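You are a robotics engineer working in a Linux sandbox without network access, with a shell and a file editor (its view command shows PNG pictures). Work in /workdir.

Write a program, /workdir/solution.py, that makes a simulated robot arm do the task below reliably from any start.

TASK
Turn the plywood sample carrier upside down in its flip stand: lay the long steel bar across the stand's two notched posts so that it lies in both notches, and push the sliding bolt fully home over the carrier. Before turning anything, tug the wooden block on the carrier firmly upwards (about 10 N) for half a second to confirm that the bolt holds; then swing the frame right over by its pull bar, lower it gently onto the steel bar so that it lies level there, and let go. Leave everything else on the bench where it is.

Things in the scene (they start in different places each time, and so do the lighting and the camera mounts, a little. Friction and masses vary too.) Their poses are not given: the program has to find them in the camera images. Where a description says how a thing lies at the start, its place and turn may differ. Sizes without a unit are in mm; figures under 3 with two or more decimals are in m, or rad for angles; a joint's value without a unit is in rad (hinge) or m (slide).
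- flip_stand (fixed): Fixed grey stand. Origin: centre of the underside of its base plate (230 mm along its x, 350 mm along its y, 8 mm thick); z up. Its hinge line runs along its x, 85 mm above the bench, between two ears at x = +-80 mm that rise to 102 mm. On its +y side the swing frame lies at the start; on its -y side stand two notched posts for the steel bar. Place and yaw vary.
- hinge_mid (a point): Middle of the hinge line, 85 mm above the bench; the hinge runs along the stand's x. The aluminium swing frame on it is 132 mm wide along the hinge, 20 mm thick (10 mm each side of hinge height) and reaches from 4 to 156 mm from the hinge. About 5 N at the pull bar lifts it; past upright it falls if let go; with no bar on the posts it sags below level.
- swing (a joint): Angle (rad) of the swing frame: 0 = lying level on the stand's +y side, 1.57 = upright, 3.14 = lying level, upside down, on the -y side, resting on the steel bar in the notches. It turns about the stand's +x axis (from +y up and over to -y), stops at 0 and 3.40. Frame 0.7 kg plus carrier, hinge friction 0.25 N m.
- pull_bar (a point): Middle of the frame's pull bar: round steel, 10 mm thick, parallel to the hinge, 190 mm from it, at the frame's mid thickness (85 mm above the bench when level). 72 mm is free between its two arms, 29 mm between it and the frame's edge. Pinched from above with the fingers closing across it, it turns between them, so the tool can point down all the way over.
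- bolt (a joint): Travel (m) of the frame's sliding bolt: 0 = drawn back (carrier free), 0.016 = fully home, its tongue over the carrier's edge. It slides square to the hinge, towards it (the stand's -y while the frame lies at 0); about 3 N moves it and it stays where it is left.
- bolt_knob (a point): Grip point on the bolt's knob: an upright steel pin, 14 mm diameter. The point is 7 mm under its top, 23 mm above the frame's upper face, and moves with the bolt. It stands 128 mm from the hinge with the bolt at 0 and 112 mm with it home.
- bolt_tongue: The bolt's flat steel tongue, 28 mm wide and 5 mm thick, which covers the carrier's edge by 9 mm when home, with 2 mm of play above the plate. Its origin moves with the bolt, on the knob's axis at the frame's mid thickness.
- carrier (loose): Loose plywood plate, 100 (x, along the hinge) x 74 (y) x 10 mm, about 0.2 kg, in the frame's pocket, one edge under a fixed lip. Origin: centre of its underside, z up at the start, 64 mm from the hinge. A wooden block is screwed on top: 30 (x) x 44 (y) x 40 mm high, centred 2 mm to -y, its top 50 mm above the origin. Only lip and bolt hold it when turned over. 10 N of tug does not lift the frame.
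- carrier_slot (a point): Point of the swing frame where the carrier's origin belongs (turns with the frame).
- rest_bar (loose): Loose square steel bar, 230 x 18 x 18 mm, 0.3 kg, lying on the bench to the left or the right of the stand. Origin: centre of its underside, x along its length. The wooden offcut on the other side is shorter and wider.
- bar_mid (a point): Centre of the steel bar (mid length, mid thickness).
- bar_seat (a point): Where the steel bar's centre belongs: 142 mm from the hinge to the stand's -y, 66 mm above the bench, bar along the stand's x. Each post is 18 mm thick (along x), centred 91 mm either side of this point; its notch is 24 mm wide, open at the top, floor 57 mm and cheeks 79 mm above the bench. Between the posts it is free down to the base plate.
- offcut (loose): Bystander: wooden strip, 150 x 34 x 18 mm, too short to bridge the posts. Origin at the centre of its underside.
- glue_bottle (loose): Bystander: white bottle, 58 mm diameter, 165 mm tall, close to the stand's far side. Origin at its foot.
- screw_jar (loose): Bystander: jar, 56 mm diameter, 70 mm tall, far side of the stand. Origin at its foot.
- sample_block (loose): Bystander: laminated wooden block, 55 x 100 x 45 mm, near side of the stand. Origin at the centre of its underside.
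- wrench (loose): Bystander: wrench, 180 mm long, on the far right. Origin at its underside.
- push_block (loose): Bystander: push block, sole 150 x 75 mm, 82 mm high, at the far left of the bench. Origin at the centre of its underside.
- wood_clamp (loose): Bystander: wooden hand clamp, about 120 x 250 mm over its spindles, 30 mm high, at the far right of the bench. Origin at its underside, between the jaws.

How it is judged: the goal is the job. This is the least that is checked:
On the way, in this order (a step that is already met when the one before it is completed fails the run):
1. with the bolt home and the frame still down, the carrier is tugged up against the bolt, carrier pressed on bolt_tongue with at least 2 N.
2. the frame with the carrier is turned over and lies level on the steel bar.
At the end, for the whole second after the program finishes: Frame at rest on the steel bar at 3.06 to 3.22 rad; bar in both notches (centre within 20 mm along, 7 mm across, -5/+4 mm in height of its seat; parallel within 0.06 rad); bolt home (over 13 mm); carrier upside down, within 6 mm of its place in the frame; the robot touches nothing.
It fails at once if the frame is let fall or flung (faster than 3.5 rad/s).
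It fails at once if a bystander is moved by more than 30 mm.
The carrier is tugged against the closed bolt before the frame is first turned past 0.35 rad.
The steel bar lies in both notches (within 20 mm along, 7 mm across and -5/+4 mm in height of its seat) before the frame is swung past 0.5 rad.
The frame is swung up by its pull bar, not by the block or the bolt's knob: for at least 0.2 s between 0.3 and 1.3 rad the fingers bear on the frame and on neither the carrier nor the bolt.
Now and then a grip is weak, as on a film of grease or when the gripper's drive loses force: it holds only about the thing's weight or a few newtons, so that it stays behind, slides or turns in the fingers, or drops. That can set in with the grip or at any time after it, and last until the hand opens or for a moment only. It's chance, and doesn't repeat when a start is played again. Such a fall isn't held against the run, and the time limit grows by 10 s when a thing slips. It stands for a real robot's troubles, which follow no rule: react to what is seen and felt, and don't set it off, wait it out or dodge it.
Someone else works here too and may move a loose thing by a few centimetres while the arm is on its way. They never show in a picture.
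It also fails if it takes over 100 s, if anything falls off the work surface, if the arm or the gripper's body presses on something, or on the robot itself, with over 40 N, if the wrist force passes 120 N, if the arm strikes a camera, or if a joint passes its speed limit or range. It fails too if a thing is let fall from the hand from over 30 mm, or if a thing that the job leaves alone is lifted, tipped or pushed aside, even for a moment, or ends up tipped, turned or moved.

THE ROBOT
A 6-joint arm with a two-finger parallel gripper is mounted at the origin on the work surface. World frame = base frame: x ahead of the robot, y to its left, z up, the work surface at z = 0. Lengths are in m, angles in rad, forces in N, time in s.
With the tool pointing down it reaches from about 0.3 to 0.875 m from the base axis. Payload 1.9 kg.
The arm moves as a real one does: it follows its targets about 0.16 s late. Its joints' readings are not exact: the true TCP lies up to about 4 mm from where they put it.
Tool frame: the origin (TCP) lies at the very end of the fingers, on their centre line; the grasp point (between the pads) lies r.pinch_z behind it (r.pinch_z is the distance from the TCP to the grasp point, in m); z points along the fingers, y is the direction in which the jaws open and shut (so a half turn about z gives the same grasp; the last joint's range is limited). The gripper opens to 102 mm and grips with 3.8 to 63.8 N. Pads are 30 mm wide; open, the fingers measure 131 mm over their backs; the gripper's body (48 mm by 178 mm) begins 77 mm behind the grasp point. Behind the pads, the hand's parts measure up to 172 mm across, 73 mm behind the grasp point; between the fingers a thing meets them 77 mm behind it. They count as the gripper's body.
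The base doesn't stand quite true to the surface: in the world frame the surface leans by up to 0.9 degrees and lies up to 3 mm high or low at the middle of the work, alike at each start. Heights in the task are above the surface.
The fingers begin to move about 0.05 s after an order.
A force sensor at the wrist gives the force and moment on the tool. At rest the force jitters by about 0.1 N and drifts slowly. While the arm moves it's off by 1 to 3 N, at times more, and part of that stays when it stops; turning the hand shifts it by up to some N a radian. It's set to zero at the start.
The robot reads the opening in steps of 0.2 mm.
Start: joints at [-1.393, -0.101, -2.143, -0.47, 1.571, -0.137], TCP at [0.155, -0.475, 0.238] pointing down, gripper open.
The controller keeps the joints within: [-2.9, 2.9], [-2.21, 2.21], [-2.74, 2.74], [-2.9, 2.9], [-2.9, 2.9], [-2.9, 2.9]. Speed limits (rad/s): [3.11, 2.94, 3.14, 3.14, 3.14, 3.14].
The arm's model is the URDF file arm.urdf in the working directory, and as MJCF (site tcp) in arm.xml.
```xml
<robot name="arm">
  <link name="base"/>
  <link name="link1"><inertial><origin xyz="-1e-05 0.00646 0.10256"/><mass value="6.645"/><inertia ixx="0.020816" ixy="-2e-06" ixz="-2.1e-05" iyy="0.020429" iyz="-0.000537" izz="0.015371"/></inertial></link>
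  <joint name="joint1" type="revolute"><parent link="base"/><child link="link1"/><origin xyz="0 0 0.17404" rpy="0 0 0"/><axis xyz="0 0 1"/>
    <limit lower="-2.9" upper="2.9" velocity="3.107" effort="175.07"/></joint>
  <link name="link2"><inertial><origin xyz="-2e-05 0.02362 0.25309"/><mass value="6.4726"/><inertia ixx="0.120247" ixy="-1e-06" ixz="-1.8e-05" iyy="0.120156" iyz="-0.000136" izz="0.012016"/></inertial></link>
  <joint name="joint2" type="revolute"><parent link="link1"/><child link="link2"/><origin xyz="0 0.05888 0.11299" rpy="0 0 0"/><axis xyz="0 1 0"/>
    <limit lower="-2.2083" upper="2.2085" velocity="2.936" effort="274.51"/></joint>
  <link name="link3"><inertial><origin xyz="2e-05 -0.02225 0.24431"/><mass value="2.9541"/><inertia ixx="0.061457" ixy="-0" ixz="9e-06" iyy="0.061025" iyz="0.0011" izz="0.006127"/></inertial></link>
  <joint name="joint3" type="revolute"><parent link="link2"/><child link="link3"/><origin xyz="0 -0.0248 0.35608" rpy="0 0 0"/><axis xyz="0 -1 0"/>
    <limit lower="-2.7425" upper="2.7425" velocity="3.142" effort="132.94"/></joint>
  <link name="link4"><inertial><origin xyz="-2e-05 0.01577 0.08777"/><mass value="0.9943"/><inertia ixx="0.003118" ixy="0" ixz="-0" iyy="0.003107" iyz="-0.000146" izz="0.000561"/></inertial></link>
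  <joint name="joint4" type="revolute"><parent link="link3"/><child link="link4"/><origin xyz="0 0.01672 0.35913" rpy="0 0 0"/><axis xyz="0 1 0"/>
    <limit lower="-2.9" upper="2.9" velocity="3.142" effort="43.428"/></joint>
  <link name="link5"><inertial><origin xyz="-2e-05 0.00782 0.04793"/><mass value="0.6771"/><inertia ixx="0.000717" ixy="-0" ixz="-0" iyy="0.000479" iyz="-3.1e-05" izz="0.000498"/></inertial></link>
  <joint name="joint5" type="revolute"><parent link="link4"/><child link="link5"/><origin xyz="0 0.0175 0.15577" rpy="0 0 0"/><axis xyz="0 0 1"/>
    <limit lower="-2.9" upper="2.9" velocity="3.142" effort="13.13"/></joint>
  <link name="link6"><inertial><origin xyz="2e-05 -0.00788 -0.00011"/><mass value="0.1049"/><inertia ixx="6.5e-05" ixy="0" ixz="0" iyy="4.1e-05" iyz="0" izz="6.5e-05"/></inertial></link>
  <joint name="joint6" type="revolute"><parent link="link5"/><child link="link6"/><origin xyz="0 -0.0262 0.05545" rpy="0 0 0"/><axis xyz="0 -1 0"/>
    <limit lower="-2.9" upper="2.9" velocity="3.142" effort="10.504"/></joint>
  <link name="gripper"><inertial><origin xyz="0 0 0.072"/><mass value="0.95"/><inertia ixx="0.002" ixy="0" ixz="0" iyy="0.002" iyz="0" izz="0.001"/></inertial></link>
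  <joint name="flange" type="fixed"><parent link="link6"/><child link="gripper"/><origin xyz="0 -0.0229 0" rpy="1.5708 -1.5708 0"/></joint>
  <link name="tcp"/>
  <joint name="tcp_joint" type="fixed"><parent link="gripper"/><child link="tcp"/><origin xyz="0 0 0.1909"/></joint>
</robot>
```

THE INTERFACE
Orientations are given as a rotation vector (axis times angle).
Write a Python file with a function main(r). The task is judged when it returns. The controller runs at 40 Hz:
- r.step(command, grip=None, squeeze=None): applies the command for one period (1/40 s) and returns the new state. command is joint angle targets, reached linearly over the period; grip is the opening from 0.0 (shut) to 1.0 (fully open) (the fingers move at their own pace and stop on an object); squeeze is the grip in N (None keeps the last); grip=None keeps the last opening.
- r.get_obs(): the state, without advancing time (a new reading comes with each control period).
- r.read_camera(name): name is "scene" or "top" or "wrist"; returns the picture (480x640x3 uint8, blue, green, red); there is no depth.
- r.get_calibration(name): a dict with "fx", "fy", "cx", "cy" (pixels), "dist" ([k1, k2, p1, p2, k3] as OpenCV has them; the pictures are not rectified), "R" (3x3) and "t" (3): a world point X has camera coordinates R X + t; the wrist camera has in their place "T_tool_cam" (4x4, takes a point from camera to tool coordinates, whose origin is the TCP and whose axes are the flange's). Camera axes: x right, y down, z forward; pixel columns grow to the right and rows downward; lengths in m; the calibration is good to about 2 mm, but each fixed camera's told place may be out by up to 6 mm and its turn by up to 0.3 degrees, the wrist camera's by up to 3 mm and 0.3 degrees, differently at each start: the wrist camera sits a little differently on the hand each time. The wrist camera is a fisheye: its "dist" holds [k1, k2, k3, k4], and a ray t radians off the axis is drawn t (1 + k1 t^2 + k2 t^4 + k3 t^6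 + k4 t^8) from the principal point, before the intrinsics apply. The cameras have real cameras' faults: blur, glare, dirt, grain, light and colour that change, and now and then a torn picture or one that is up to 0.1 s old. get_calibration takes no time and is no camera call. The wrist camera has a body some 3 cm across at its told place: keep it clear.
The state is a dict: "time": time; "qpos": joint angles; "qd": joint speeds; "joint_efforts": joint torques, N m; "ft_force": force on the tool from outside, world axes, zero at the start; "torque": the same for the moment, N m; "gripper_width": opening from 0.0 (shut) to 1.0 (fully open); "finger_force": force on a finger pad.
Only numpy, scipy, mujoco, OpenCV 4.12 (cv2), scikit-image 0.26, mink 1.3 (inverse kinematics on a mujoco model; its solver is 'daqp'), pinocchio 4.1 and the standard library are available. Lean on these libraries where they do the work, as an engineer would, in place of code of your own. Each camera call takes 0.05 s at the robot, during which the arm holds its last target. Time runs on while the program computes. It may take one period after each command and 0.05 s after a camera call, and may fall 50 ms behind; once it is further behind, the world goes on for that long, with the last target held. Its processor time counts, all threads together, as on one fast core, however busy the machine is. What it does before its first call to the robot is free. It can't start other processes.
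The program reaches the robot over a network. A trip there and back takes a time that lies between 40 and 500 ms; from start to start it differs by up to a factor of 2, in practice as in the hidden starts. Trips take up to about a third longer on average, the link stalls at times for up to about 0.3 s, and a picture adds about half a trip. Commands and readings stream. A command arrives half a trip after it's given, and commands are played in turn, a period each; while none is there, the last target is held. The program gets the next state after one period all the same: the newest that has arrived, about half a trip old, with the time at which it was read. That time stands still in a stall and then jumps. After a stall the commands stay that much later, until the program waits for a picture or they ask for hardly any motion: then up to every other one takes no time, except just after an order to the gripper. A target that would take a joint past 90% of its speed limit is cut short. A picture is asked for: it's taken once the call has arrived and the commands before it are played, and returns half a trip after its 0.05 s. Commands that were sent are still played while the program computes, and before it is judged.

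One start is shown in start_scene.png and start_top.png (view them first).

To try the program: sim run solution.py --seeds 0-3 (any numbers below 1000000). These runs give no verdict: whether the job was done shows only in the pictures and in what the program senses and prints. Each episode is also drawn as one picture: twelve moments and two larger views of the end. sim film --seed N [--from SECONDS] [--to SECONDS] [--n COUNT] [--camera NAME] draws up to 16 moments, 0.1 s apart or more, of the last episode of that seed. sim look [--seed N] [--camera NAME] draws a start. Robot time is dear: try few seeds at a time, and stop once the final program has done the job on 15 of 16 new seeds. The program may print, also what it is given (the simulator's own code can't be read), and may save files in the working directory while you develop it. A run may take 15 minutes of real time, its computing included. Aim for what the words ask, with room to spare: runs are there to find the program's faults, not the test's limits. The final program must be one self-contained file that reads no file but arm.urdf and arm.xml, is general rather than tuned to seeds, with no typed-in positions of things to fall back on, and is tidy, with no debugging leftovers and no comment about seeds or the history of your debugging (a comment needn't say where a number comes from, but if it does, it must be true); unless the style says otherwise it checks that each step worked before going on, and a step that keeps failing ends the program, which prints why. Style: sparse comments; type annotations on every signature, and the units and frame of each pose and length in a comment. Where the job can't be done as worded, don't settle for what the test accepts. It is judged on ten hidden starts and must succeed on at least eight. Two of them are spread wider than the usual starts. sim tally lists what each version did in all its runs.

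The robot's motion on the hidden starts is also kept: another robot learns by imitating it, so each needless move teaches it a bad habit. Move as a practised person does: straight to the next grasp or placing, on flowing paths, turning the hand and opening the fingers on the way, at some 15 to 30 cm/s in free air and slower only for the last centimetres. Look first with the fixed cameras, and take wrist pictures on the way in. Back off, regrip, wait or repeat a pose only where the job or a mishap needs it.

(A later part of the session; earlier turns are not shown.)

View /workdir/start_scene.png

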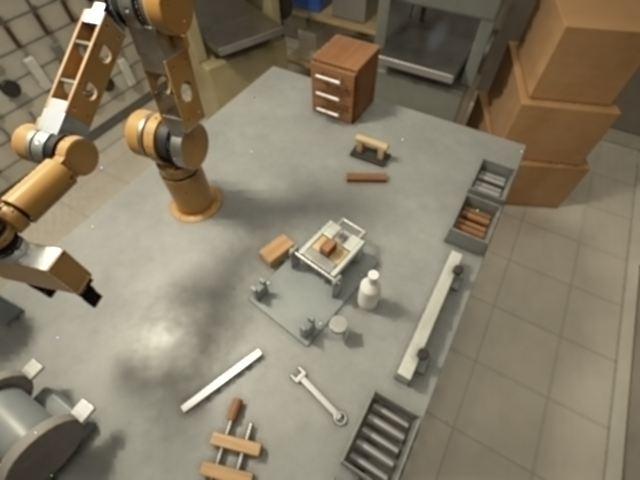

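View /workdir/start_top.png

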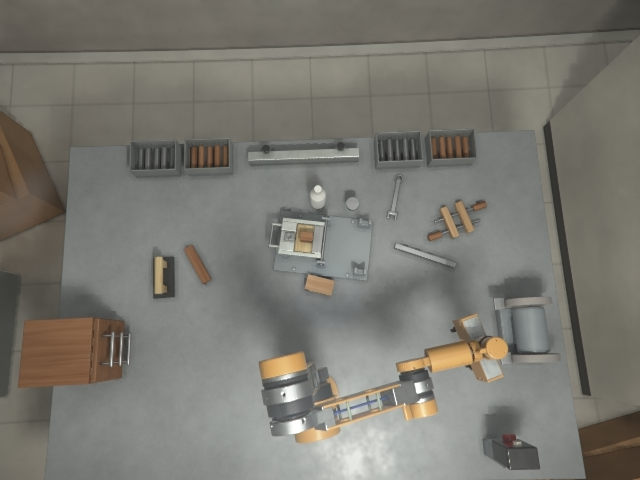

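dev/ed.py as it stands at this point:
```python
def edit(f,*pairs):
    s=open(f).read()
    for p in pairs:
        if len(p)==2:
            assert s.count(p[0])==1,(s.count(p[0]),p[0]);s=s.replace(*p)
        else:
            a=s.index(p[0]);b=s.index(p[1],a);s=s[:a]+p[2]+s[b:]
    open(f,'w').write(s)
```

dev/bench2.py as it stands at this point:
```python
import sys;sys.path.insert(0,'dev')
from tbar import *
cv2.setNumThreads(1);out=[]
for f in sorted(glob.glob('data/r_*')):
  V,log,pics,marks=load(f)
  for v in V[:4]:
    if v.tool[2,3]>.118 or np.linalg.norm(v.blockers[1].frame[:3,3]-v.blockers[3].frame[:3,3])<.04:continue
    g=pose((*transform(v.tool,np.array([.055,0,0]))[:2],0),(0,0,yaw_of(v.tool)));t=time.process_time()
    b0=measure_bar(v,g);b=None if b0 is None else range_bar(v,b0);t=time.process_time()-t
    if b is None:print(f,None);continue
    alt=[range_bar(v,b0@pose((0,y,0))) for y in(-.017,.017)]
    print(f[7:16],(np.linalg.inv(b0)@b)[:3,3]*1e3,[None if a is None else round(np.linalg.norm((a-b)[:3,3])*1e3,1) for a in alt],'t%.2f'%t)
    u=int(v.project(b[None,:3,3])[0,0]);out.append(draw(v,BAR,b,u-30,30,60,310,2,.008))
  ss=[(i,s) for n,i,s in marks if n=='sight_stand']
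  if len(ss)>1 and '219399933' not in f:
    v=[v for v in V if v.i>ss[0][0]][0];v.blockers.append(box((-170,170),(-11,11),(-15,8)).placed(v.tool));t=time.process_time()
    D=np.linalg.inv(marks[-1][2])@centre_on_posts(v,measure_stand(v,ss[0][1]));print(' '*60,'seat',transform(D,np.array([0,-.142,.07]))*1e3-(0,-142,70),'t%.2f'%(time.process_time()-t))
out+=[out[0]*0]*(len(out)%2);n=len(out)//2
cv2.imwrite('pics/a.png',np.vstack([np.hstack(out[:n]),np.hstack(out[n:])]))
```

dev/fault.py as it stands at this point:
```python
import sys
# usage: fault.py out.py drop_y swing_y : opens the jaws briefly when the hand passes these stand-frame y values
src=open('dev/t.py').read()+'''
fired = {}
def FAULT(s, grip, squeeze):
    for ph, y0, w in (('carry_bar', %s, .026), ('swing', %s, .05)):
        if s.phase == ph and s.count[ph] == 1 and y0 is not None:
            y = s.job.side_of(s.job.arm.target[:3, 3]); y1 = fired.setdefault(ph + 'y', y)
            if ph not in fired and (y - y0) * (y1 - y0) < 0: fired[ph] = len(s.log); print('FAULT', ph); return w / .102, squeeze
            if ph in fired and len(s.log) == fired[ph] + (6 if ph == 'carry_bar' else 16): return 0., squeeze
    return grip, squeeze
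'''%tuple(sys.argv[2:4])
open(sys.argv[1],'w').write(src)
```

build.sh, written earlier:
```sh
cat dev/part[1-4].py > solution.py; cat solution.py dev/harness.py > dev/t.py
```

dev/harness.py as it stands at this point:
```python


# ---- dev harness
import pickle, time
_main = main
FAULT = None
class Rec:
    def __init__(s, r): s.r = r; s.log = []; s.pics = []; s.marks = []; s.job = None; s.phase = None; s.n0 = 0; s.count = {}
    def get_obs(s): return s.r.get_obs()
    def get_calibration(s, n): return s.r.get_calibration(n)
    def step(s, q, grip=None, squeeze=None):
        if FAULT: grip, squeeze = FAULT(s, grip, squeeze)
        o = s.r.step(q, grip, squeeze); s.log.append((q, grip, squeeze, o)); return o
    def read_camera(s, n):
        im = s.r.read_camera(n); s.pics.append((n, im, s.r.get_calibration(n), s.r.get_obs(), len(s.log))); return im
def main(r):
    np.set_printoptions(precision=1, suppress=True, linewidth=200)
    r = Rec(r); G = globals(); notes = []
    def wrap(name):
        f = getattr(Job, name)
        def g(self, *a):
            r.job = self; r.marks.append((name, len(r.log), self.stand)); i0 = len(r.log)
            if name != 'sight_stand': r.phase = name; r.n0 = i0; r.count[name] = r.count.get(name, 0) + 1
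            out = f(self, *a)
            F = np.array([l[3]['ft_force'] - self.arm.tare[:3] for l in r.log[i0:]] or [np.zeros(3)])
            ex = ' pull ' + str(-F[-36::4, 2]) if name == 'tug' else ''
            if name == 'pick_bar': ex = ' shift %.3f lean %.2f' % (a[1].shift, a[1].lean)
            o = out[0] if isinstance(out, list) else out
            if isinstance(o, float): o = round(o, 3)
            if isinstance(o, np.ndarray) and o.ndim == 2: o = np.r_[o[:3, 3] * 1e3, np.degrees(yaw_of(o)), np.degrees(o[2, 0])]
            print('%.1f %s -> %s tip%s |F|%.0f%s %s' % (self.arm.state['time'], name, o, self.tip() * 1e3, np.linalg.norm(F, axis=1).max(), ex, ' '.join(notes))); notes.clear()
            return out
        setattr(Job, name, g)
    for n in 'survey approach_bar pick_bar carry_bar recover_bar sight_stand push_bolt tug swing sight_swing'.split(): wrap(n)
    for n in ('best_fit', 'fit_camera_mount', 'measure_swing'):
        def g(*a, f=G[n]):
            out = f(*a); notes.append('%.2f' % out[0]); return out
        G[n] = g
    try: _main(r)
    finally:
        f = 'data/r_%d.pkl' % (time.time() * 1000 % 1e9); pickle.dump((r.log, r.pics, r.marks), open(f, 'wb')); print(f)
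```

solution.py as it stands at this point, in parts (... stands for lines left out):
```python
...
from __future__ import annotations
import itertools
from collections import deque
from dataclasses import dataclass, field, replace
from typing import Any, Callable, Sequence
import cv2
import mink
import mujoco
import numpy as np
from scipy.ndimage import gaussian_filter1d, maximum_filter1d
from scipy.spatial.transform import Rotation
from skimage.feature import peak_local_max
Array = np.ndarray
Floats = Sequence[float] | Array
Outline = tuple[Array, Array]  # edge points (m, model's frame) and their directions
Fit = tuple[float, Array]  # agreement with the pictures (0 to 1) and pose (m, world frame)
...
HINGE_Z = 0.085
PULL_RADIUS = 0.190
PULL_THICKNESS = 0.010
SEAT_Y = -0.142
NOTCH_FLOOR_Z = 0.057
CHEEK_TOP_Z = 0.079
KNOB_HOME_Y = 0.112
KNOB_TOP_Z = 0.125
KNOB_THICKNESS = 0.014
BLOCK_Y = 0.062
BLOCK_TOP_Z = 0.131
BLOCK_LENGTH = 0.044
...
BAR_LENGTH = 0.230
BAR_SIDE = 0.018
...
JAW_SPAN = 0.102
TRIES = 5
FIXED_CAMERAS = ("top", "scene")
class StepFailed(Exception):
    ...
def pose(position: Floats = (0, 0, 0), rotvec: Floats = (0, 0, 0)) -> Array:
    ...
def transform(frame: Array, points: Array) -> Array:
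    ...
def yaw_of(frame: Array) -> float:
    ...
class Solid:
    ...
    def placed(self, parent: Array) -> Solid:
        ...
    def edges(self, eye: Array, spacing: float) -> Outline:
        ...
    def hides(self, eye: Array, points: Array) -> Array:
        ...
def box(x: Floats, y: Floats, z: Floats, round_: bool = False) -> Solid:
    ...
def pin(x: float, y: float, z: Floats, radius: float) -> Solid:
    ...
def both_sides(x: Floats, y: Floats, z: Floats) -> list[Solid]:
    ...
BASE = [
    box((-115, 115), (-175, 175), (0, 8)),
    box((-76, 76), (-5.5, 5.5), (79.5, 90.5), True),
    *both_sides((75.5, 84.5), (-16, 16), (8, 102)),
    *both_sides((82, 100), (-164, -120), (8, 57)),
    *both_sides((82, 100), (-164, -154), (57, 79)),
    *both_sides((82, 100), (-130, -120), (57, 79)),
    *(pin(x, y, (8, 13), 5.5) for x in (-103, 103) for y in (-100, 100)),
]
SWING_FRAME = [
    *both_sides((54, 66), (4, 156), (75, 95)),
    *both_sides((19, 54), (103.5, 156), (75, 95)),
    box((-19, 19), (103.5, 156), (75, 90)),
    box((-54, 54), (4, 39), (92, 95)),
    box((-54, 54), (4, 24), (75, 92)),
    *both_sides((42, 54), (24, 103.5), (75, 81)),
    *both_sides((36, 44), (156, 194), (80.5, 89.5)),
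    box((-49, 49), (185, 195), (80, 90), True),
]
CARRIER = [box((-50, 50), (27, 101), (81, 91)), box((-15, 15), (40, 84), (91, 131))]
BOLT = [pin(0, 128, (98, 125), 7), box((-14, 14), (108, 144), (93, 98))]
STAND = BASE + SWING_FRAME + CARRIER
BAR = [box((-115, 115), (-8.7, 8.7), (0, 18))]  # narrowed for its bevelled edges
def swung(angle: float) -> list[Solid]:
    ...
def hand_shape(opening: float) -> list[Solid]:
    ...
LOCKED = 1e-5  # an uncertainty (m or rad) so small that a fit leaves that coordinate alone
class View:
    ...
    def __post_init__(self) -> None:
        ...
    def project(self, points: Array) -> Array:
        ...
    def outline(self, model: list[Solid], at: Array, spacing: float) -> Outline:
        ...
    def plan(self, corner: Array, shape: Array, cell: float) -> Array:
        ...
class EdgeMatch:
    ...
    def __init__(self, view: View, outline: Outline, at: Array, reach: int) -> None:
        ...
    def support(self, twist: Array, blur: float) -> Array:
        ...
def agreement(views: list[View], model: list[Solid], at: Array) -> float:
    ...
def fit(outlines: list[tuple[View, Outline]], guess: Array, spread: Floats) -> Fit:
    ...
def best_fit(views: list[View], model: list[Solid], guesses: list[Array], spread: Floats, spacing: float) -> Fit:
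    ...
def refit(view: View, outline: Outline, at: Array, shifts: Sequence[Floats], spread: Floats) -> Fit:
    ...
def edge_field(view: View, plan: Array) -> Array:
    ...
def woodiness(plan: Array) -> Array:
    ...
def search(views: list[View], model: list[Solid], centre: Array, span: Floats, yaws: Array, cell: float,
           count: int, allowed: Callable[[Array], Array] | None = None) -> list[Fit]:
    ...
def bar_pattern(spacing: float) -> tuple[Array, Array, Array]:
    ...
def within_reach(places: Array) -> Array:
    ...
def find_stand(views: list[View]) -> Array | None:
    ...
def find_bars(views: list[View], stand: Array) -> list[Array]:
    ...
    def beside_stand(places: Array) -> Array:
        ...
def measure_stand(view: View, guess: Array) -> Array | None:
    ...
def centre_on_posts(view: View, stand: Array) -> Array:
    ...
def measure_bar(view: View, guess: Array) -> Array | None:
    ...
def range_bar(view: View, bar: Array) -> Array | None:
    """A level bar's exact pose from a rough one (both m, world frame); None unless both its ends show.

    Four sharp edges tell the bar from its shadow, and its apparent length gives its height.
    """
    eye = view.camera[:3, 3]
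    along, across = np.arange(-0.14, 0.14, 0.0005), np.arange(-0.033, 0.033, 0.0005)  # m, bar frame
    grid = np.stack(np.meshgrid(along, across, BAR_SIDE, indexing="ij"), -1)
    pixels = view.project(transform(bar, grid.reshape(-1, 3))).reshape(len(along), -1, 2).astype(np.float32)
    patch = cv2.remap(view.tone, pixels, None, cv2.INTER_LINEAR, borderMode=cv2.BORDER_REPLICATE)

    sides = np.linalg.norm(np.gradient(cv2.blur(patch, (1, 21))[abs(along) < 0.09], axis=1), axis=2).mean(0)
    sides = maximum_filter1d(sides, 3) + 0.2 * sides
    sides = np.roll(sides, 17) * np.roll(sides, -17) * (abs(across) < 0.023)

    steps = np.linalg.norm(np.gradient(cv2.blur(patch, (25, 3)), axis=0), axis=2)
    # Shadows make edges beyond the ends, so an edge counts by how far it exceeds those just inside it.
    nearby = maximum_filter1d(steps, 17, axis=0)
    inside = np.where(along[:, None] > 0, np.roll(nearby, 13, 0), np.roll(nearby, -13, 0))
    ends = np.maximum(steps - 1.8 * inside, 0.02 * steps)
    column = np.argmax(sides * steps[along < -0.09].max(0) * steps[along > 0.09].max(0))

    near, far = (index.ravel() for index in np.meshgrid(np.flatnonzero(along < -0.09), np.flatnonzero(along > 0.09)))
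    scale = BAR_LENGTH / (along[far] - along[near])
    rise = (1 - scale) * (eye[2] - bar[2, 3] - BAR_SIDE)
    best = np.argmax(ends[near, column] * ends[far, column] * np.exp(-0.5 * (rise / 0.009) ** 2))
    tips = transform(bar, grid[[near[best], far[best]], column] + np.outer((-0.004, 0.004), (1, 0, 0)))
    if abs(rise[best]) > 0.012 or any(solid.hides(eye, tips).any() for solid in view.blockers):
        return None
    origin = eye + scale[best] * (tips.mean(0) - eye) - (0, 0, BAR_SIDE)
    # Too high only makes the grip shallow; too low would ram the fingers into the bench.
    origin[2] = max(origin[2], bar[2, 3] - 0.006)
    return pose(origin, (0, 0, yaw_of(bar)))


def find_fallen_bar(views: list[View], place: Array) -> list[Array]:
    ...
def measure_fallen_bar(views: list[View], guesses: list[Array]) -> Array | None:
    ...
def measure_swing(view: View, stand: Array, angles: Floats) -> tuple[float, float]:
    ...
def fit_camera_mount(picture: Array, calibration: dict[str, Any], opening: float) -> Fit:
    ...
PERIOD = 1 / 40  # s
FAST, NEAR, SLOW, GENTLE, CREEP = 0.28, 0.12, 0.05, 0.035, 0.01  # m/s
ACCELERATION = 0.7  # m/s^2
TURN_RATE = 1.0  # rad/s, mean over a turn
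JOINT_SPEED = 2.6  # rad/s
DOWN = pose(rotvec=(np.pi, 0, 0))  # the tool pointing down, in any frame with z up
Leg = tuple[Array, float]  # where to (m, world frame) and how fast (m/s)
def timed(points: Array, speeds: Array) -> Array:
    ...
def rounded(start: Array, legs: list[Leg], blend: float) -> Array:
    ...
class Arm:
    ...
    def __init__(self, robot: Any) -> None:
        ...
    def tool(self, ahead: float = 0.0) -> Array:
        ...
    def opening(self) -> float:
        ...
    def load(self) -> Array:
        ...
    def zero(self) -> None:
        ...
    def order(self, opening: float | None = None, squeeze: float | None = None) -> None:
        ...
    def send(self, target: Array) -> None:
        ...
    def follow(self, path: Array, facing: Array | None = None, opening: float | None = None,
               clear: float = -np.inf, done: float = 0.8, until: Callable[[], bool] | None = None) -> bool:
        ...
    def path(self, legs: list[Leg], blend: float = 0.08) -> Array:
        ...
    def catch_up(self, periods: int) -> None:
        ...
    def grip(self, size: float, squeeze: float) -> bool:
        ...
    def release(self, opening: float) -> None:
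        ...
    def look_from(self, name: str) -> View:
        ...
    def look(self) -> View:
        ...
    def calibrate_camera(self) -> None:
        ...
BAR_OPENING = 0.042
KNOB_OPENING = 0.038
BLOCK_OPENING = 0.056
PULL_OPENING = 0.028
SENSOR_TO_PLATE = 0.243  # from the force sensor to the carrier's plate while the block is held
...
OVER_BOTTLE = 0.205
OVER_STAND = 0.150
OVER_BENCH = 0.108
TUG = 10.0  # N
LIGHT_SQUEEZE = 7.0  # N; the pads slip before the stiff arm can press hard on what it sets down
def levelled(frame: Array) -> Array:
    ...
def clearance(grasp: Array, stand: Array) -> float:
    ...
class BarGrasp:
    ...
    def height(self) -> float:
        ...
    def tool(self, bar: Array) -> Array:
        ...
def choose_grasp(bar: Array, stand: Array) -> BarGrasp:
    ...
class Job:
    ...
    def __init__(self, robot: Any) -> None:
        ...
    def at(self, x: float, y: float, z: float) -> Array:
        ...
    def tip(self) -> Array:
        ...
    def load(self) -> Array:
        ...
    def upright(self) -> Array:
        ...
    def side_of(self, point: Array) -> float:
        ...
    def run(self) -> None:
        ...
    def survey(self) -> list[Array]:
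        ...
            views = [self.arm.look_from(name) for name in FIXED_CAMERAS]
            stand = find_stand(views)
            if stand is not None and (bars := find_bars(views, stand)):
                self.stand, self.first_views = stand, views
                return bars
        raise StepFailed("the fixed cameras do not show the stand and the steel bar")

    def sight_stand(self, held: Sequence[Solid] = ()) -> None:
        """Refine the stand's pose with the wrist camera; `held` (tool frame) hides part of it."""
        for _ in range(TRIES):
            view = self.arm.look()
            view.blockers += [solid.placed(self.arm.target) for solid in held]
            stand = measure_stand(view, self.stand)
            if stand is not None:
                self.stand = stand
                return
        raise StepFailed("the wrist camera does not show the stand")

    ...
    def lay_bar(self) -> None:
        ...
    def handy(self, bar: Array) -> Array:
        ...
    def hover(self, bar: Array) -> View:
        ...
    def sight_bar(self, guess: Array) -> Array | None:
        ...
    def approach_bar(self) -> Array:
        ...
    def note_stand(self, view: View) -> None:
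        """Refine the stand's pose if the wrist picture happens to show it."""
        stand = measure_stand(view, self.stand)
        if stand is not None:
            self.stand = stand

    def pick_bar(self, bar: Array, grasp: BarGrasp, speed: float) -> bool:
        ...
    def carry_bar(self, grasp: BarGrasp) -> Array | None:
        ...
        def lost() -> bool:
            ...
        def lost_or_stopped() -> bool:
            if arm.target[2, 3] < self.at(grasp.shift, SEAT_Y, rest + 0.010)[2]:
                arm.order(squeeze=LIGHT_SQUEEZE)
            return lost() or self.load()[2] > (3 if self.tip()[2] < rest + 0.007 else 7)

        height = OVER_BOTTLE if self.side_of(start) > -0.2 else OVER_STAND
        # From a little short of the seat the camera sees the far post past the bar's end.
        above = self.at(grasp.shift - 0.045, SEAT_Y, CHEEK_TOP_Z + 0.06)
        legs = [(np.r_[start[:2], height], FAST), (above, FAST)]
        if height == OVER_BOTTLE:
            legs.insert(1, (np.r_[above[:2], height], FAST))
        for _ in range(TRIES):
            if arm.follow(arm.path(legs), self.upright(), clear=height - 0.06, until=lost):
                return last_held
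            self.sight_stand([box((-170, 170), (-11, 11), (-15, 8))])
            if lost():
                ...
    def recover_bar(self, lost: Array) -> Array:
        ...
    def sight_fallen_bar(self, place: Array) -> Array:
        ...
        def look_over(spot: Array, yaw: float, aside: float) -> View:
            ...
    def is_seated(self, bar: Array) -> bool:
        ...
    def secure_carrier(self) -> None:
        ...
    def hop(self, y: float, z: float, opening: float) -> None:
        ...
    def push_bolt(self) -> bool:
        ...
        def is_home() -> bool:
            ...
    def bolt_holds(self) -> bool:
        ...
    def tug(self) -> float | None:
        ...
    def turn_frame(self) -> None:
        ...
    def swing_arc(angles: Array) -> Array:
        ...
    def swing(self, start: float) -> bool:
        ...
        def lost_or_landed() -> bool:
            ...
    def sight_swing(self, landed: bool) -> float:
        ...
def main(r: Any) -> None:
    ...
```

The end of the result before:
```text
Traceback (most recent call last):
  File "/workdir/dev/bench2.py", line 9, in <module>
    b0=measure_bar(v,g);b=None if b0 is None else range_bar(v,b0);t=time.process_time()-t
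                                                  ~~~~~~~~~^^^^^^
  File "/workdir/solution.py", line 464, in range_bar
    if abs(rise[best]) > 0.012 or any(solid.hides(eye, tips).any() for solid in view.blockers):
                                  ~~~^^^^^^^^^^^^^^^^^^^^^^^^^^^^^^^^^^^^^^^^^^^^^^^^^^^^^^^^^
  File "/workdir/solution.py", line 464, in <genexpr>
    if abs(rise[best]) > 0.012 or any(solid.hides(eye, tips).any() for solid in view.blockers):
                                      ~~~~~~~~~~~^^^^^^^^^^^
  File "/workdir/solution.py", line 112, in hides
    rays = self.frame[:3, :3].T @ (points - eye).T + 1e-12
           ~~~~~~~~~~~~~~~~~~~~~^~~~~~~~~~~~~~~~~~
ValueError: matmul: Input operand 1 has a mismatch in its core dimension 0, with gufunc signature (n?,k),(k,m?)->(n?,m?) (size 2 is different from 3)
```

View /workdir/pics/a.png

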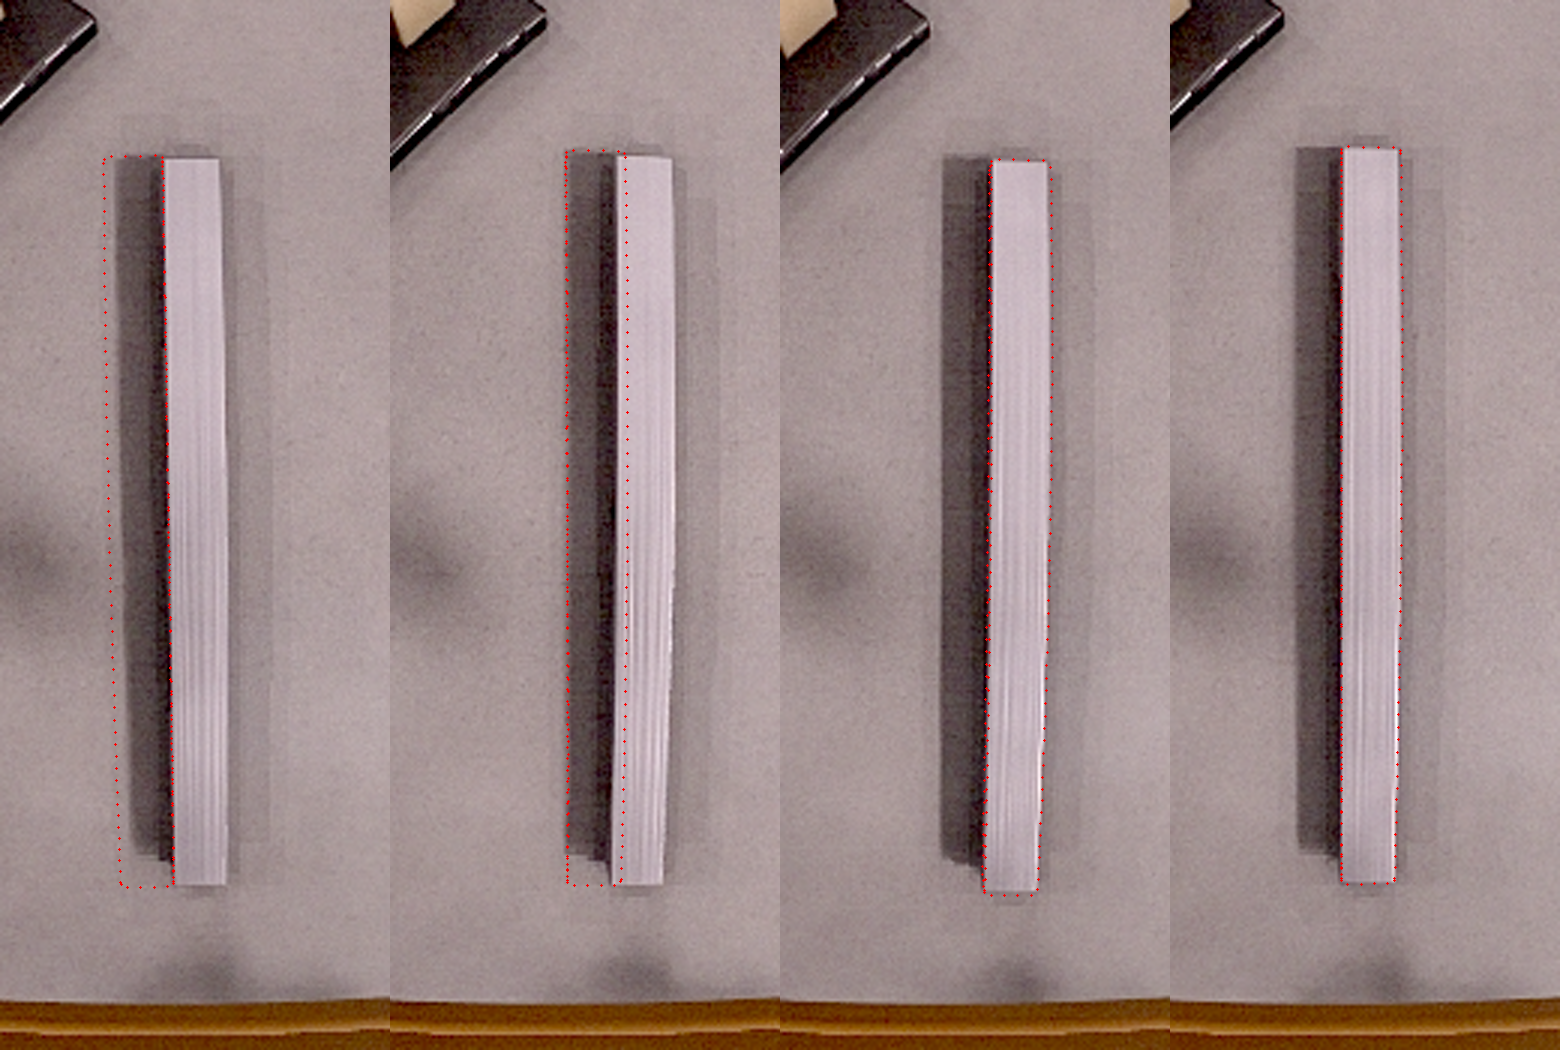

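```bash
cd /workdir; python3 - <<'E'
import sys;sys.path.insert(0,'dev')
from ed import edit
edit('solution.py',
("across, BAR_SIDE, indexing=\"ij\"), -1)","across, BAR_SIDE, indexing=\"ij\"), -1)[:, :, 0]"),
("held: Sequence[Solid] = ()) -> None:","held: Sequence[Solid] = ()) -> View:"),
("                self.stand = stand\n                return\n","                self.stand = stand\n                return view\n"),
("            self.sight_stand([box((-170, 170), (-11, 11), (-15, 8))])\n","            held = box((-118, 118), (-11, 11), (-1, 19)).placed(np.linalg.inv(BarGrasp(grasp.shift).tool(np.eye(4))))\n            view = self.sight_stand([held])\n            self.stand = centre_on_posts(view, self.stand)\n"),
)
edit('dev/harness.py',("            if isinstance(o, float)","            if isinstance(o, View): o = None\n            if isinstance(o, float)"))
E
sh dev/build.sh; OMP_NUM_THREADS=1 python3 dev/bench2.py
```

View /workdir/pics/a.png

```text
217471526 [ 1.05 -0.09 -3.55] [np.float64(0.0), np.float64(0.0)] t0.18
data/r_217474430.pkl None
data/r_218456042.pkl None
data/r_218456042.pkl None
218500986 [-0.35 -0.02 -1.78] [np.float64(0.0), np.float64(0.0)] t0.17
                                                             seat [ 1.46 -1.28 -0.66] t0.10
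218574849 [-1.29 -0.34 -2.95] [np.float64(0.0), np.float64(0.0)] t0.18
                                                             seat [-0.68 -0.84 -0.86] t0.09
218984299 [-2.86  0.09 -5.88] [np.float64(0.0), np.float64(0.0)] t0.16
                                                             seat [-0.64 -0.34  1.54] t0.08
218985454 [ 0.17  7.06 -0.57] [np.float64(1.5), np.float64(0.0)] t0.15
                                                             seat [-0.8  -0.75  0.89] t0.08
219024937 [0. 0. 0.] [np.float64(0.0), np.float64(0.0)] t0.18
                                                             seat [-0.14 -0.34 -0.97] t0.10
219233547 [0. 0. 0.] [np.float64(0.0), np.float64(0.0)] t0.17
219283507 [ 2.38  0.08 -5.23] [np.float64(0.0), np.float64(0.0)] t0.17
                                                             seat [-1.74 -0.31 -0.76] t0.09
219399933 [ 0.22 -0.02 -0.57] [np.float64(0.0), np.float64(0.0)] t0.20
219463587 [ 0.01  0.02 -1.14] [np.float64(0.0), np.float64(0.0)] t0.18
                                                             seat [ 0.31 -0.37  1.29] t0.09
219845532 [-2.58 -0.07 -4.03] [np.float64(0.0), np.float64(0.0)] t0.18
                                                             seat [-0.17  0.9   3.97] t0.09
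219847712 [-2.45 -0.2  -4.05] [np.float64(0.0), np.float64(0.0)] t0.16
                                                             seat [-1.26 -0.01  0.51] t0.09
219883472 [ 1.38  0.28 -2.87] [np.float64(0.0), np.float64(0.0)] t0.16
                                                             seat [-0.09  0.25 -0.9 ] t0.10
219896208 [ 1.53  0.41 -2.88] [np.float64(0.0), np.float64(0.0)] t0.16
                                                             seat [-0.26  0.4   0.86] t0.10
219936774 [0. 0. 0.] [np.float64(0.0), np.float64(0.0)] t0.18
                                                             seat [-0.01 -0.28  2.08] t0.10
219972019 [-2.58 -0.11 -4.07] [np.float64(0.0), np.float64(0.0)] t0.20
                                                             seat [ 0.64 -0.18  0.52] t0.10
220109525 [-0.69 -0.08 -2.31] [np.float64(0.0), np.float64(0.0)] t0.18
220109525 [ 0.11  0.33 -1.72] [np.float64(0.0), np.float64(0.0)] t0.18
220109525 [ 0.29  0.32 -2.28] [np.float64(0.0), np.float64(0.0)] t0.17
220109525 [-0.09 -0.04 -1.14] [np.float64(0.0), np.float64(0.0)] t0.17
                                                             seat [ 0.34 -1.04  2.05] t0.09
220149171 [ 1.54 -0.33 -3.45] [np.float64(0.0), np.float64(0.0)] t0.17
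220149171 [ 1.74 -0.11 -3.45] [np.float64(0.0), np.float64(0.0)] t0.17
                                                             seat [-0.49  0.15 -0.24] t0.10
```

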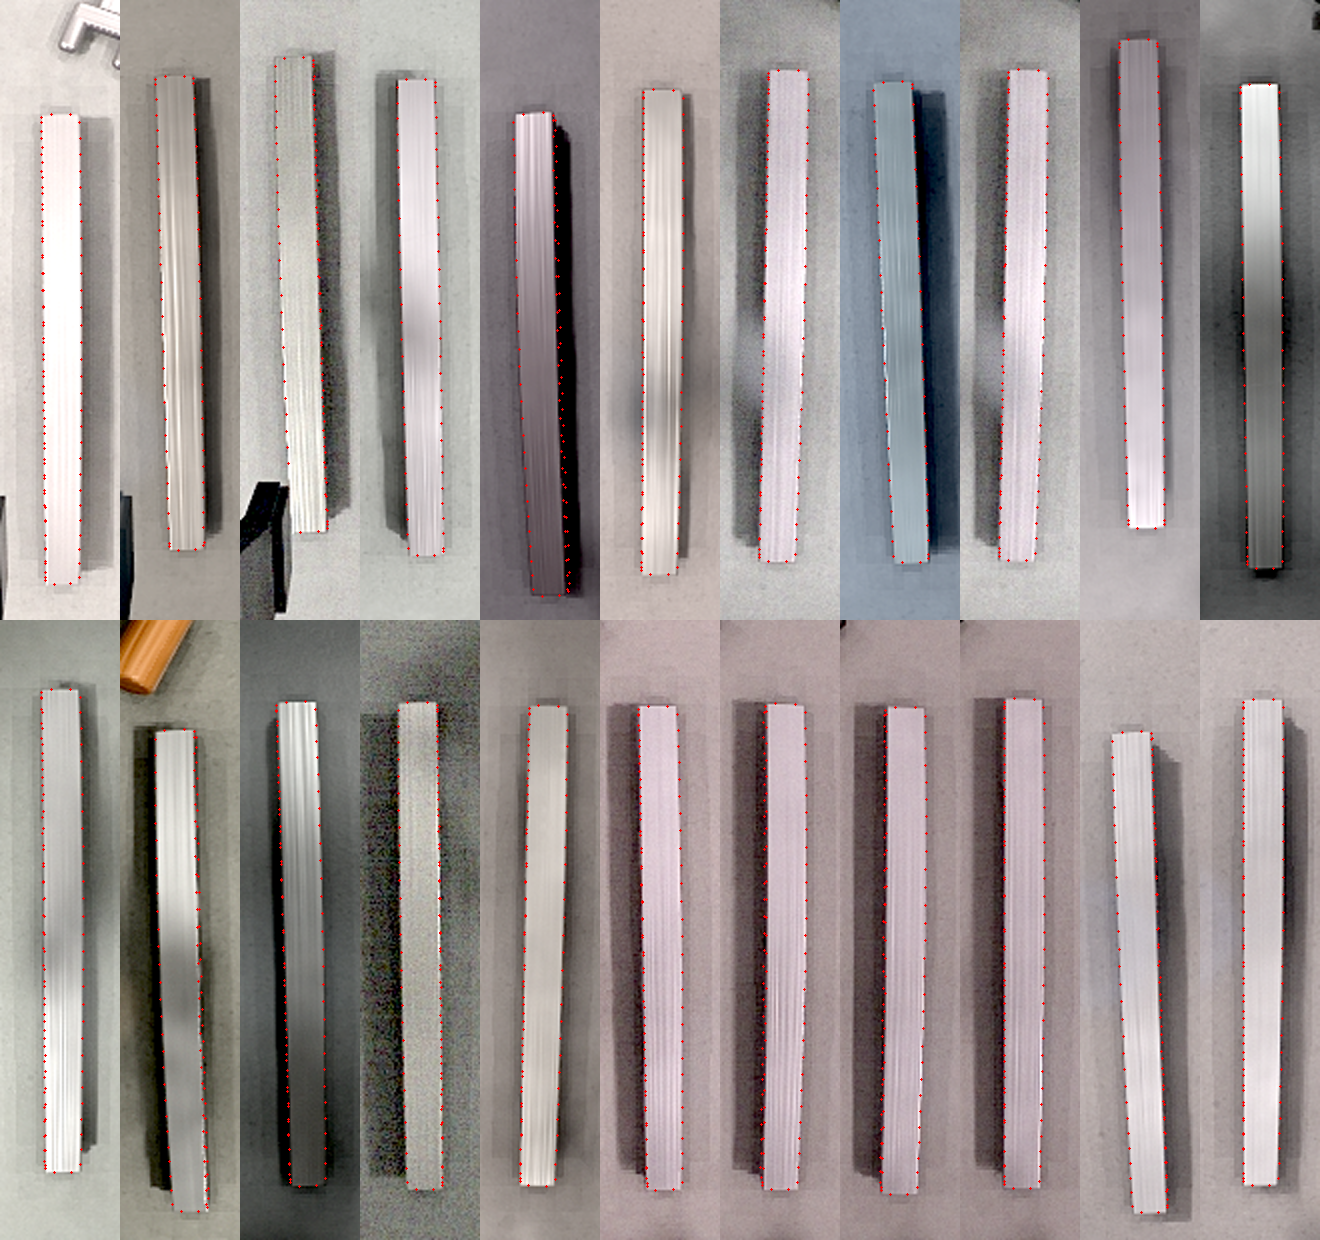

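```bash
cd /workdir; python3 dev/fault.py dev/f1.py 0.10 None; sim run dev/f1.py --seeds 13-14
```

```text
seed 13: ran (52.88 s, 8.98 s of it while the program computed)
  peaks (forces smoothed over 0.04 s; joint_speed as a share of its limit): {'wrist_N': 21.07, 'joint_speed': 0.34}; upsets: ['rest_bar was moved 32 mm at 4.7 s']
  printed:
    0.0 survey -> [504.  288.    0.   13.8   0. ] tip[-330.7 -490.2  238.1] |F|0 0.87
    7.3 approach_bar -> [483.8 262.7  -2.3  14.7   0. ] tip[-168.3  258.9  107.8] |F|4 0.80 0.93 0.74
    9.4 pick_bar -> True tip[-116.6  281.8    4.6] |F|1 shift -0.000 lean 0.00 
    FAULT carry_bar
    11.5 carry_bar -> [487.4  56.  207.5   1.1   0.3] tip[-81.6  70.8 207.7] |F|4 
    The steel bar is not in the hand: looking for it.
    23.9 recover_bar -> [331.3  59.   -0.5 -30.4   0. ] tip[-272.    45.8  203.9] |F|3 0.77 0.63 0.61 0.87 0.88
    27.4 pick_bar -> True tip[-232.7   56.3    5.3] |F|7 shift -0.000 lean 0.00 
    30.8 sight_stand -> None tip[ -44.  -141.3  141.2] |F|10 0.72
    33.3 carry_bar -> None tip[   1.1 -142.3   62.4] |F|13 
    35.7 sight_stand -> None tip[-19.5 120.1 155.8] |F|4 0.77
    37.9 push_bolt -> True tip[ -0.  111.5 108.5] |F|21 
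    42.3 tug -> 0.034 tip[ -0.2  61.9 114.3] |F|10 pull [ 7.3  7.7  8.   8.2  9.6 10.4 10.3 10.1  9.8] 
    50.1 swing -> True tip[   0.3 -189.9   68.1] |F|17 
    51.5 sight_swing -> 3.151 tip[  -1.7 -190.5  150.6] |F|1 0.72 0.72
    Done: the frame lies upside down on the steel bar.
    data/r_220485465.pkl
seed 14: ran (50.18 s, 9.49 s of it while the program computed)
  peaks (forces smoothed over 0.04 s; joint_speed as a share of its limit): {'wrist_N': 23.42, 'joint_speed': 0.26}
  printed:
    0.0 survey -> [520.  436.    0.   65.3   0. ] tip[-477.7 -414.9  238.1] |F|0 0.87
    6.5 approach_bar -> [519.5 436.   -1.7  66.3   0. ] tip[ 67.2 335.7 109.7] |F|3 0.59
    8.6 pick_bar -> True tip[101.3 377.8   4.6] |F|3 shift -0.000 lean 0.00 
    FAULT carry_bar
    11.0 carry_bar -> [512.7 122.2 207.4  28.8   0.2] tip[ 14.4  66.5 207.4] |F|6 
    The steel bar is not in the hand: looking for it.
    22.9 recover_bar -> [504.3 140.8  94.1  20.9   0. ] tip[-56.5 135.4 204.8] |F|3 0.64 0.69 0.51 0.78 0.81
    26.1 pick_bar -> True tip[ 41.   99.5 102.3] |F|2 shift 0.036 lean 0.00 
    28.8 sight_stand -> None tip[  -8.2 -141.9  140.5] |F|5 0.64
    31.0 carry_bar -> None tip[  36.7 -142.4   64.8] |F|11 
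    33.4 sight_stand -> None tip[-19.3 120.8 157. ] |F|4 0.68
    35.6 push_bolt -> True tip[  0.4 112.1 108.4] |F|18 
    39.7 tug -> 0.035 tip[ -0.2  62.  114.1] |F|11 pull [ 8.   8.2  8.4  8.7  9.5 10.5 10.9 10.4 10.1] 
    47.4 swing -> True tip[   0.4 -189.7   70.9] |F|24 
    48.8 sight_swing -> 3.137 tip[  -1.4 -189.3  152.6] |F|2 0.71 0.71
    Done: the frame lies upside down on the steel bar.
    data/r_220481799.pkl
seed 13 drawn, picture: /workdir/pics/film_24_13.png
seed 14 drawn, picture: /workdir/pics/film_24_14.png
2 run
```

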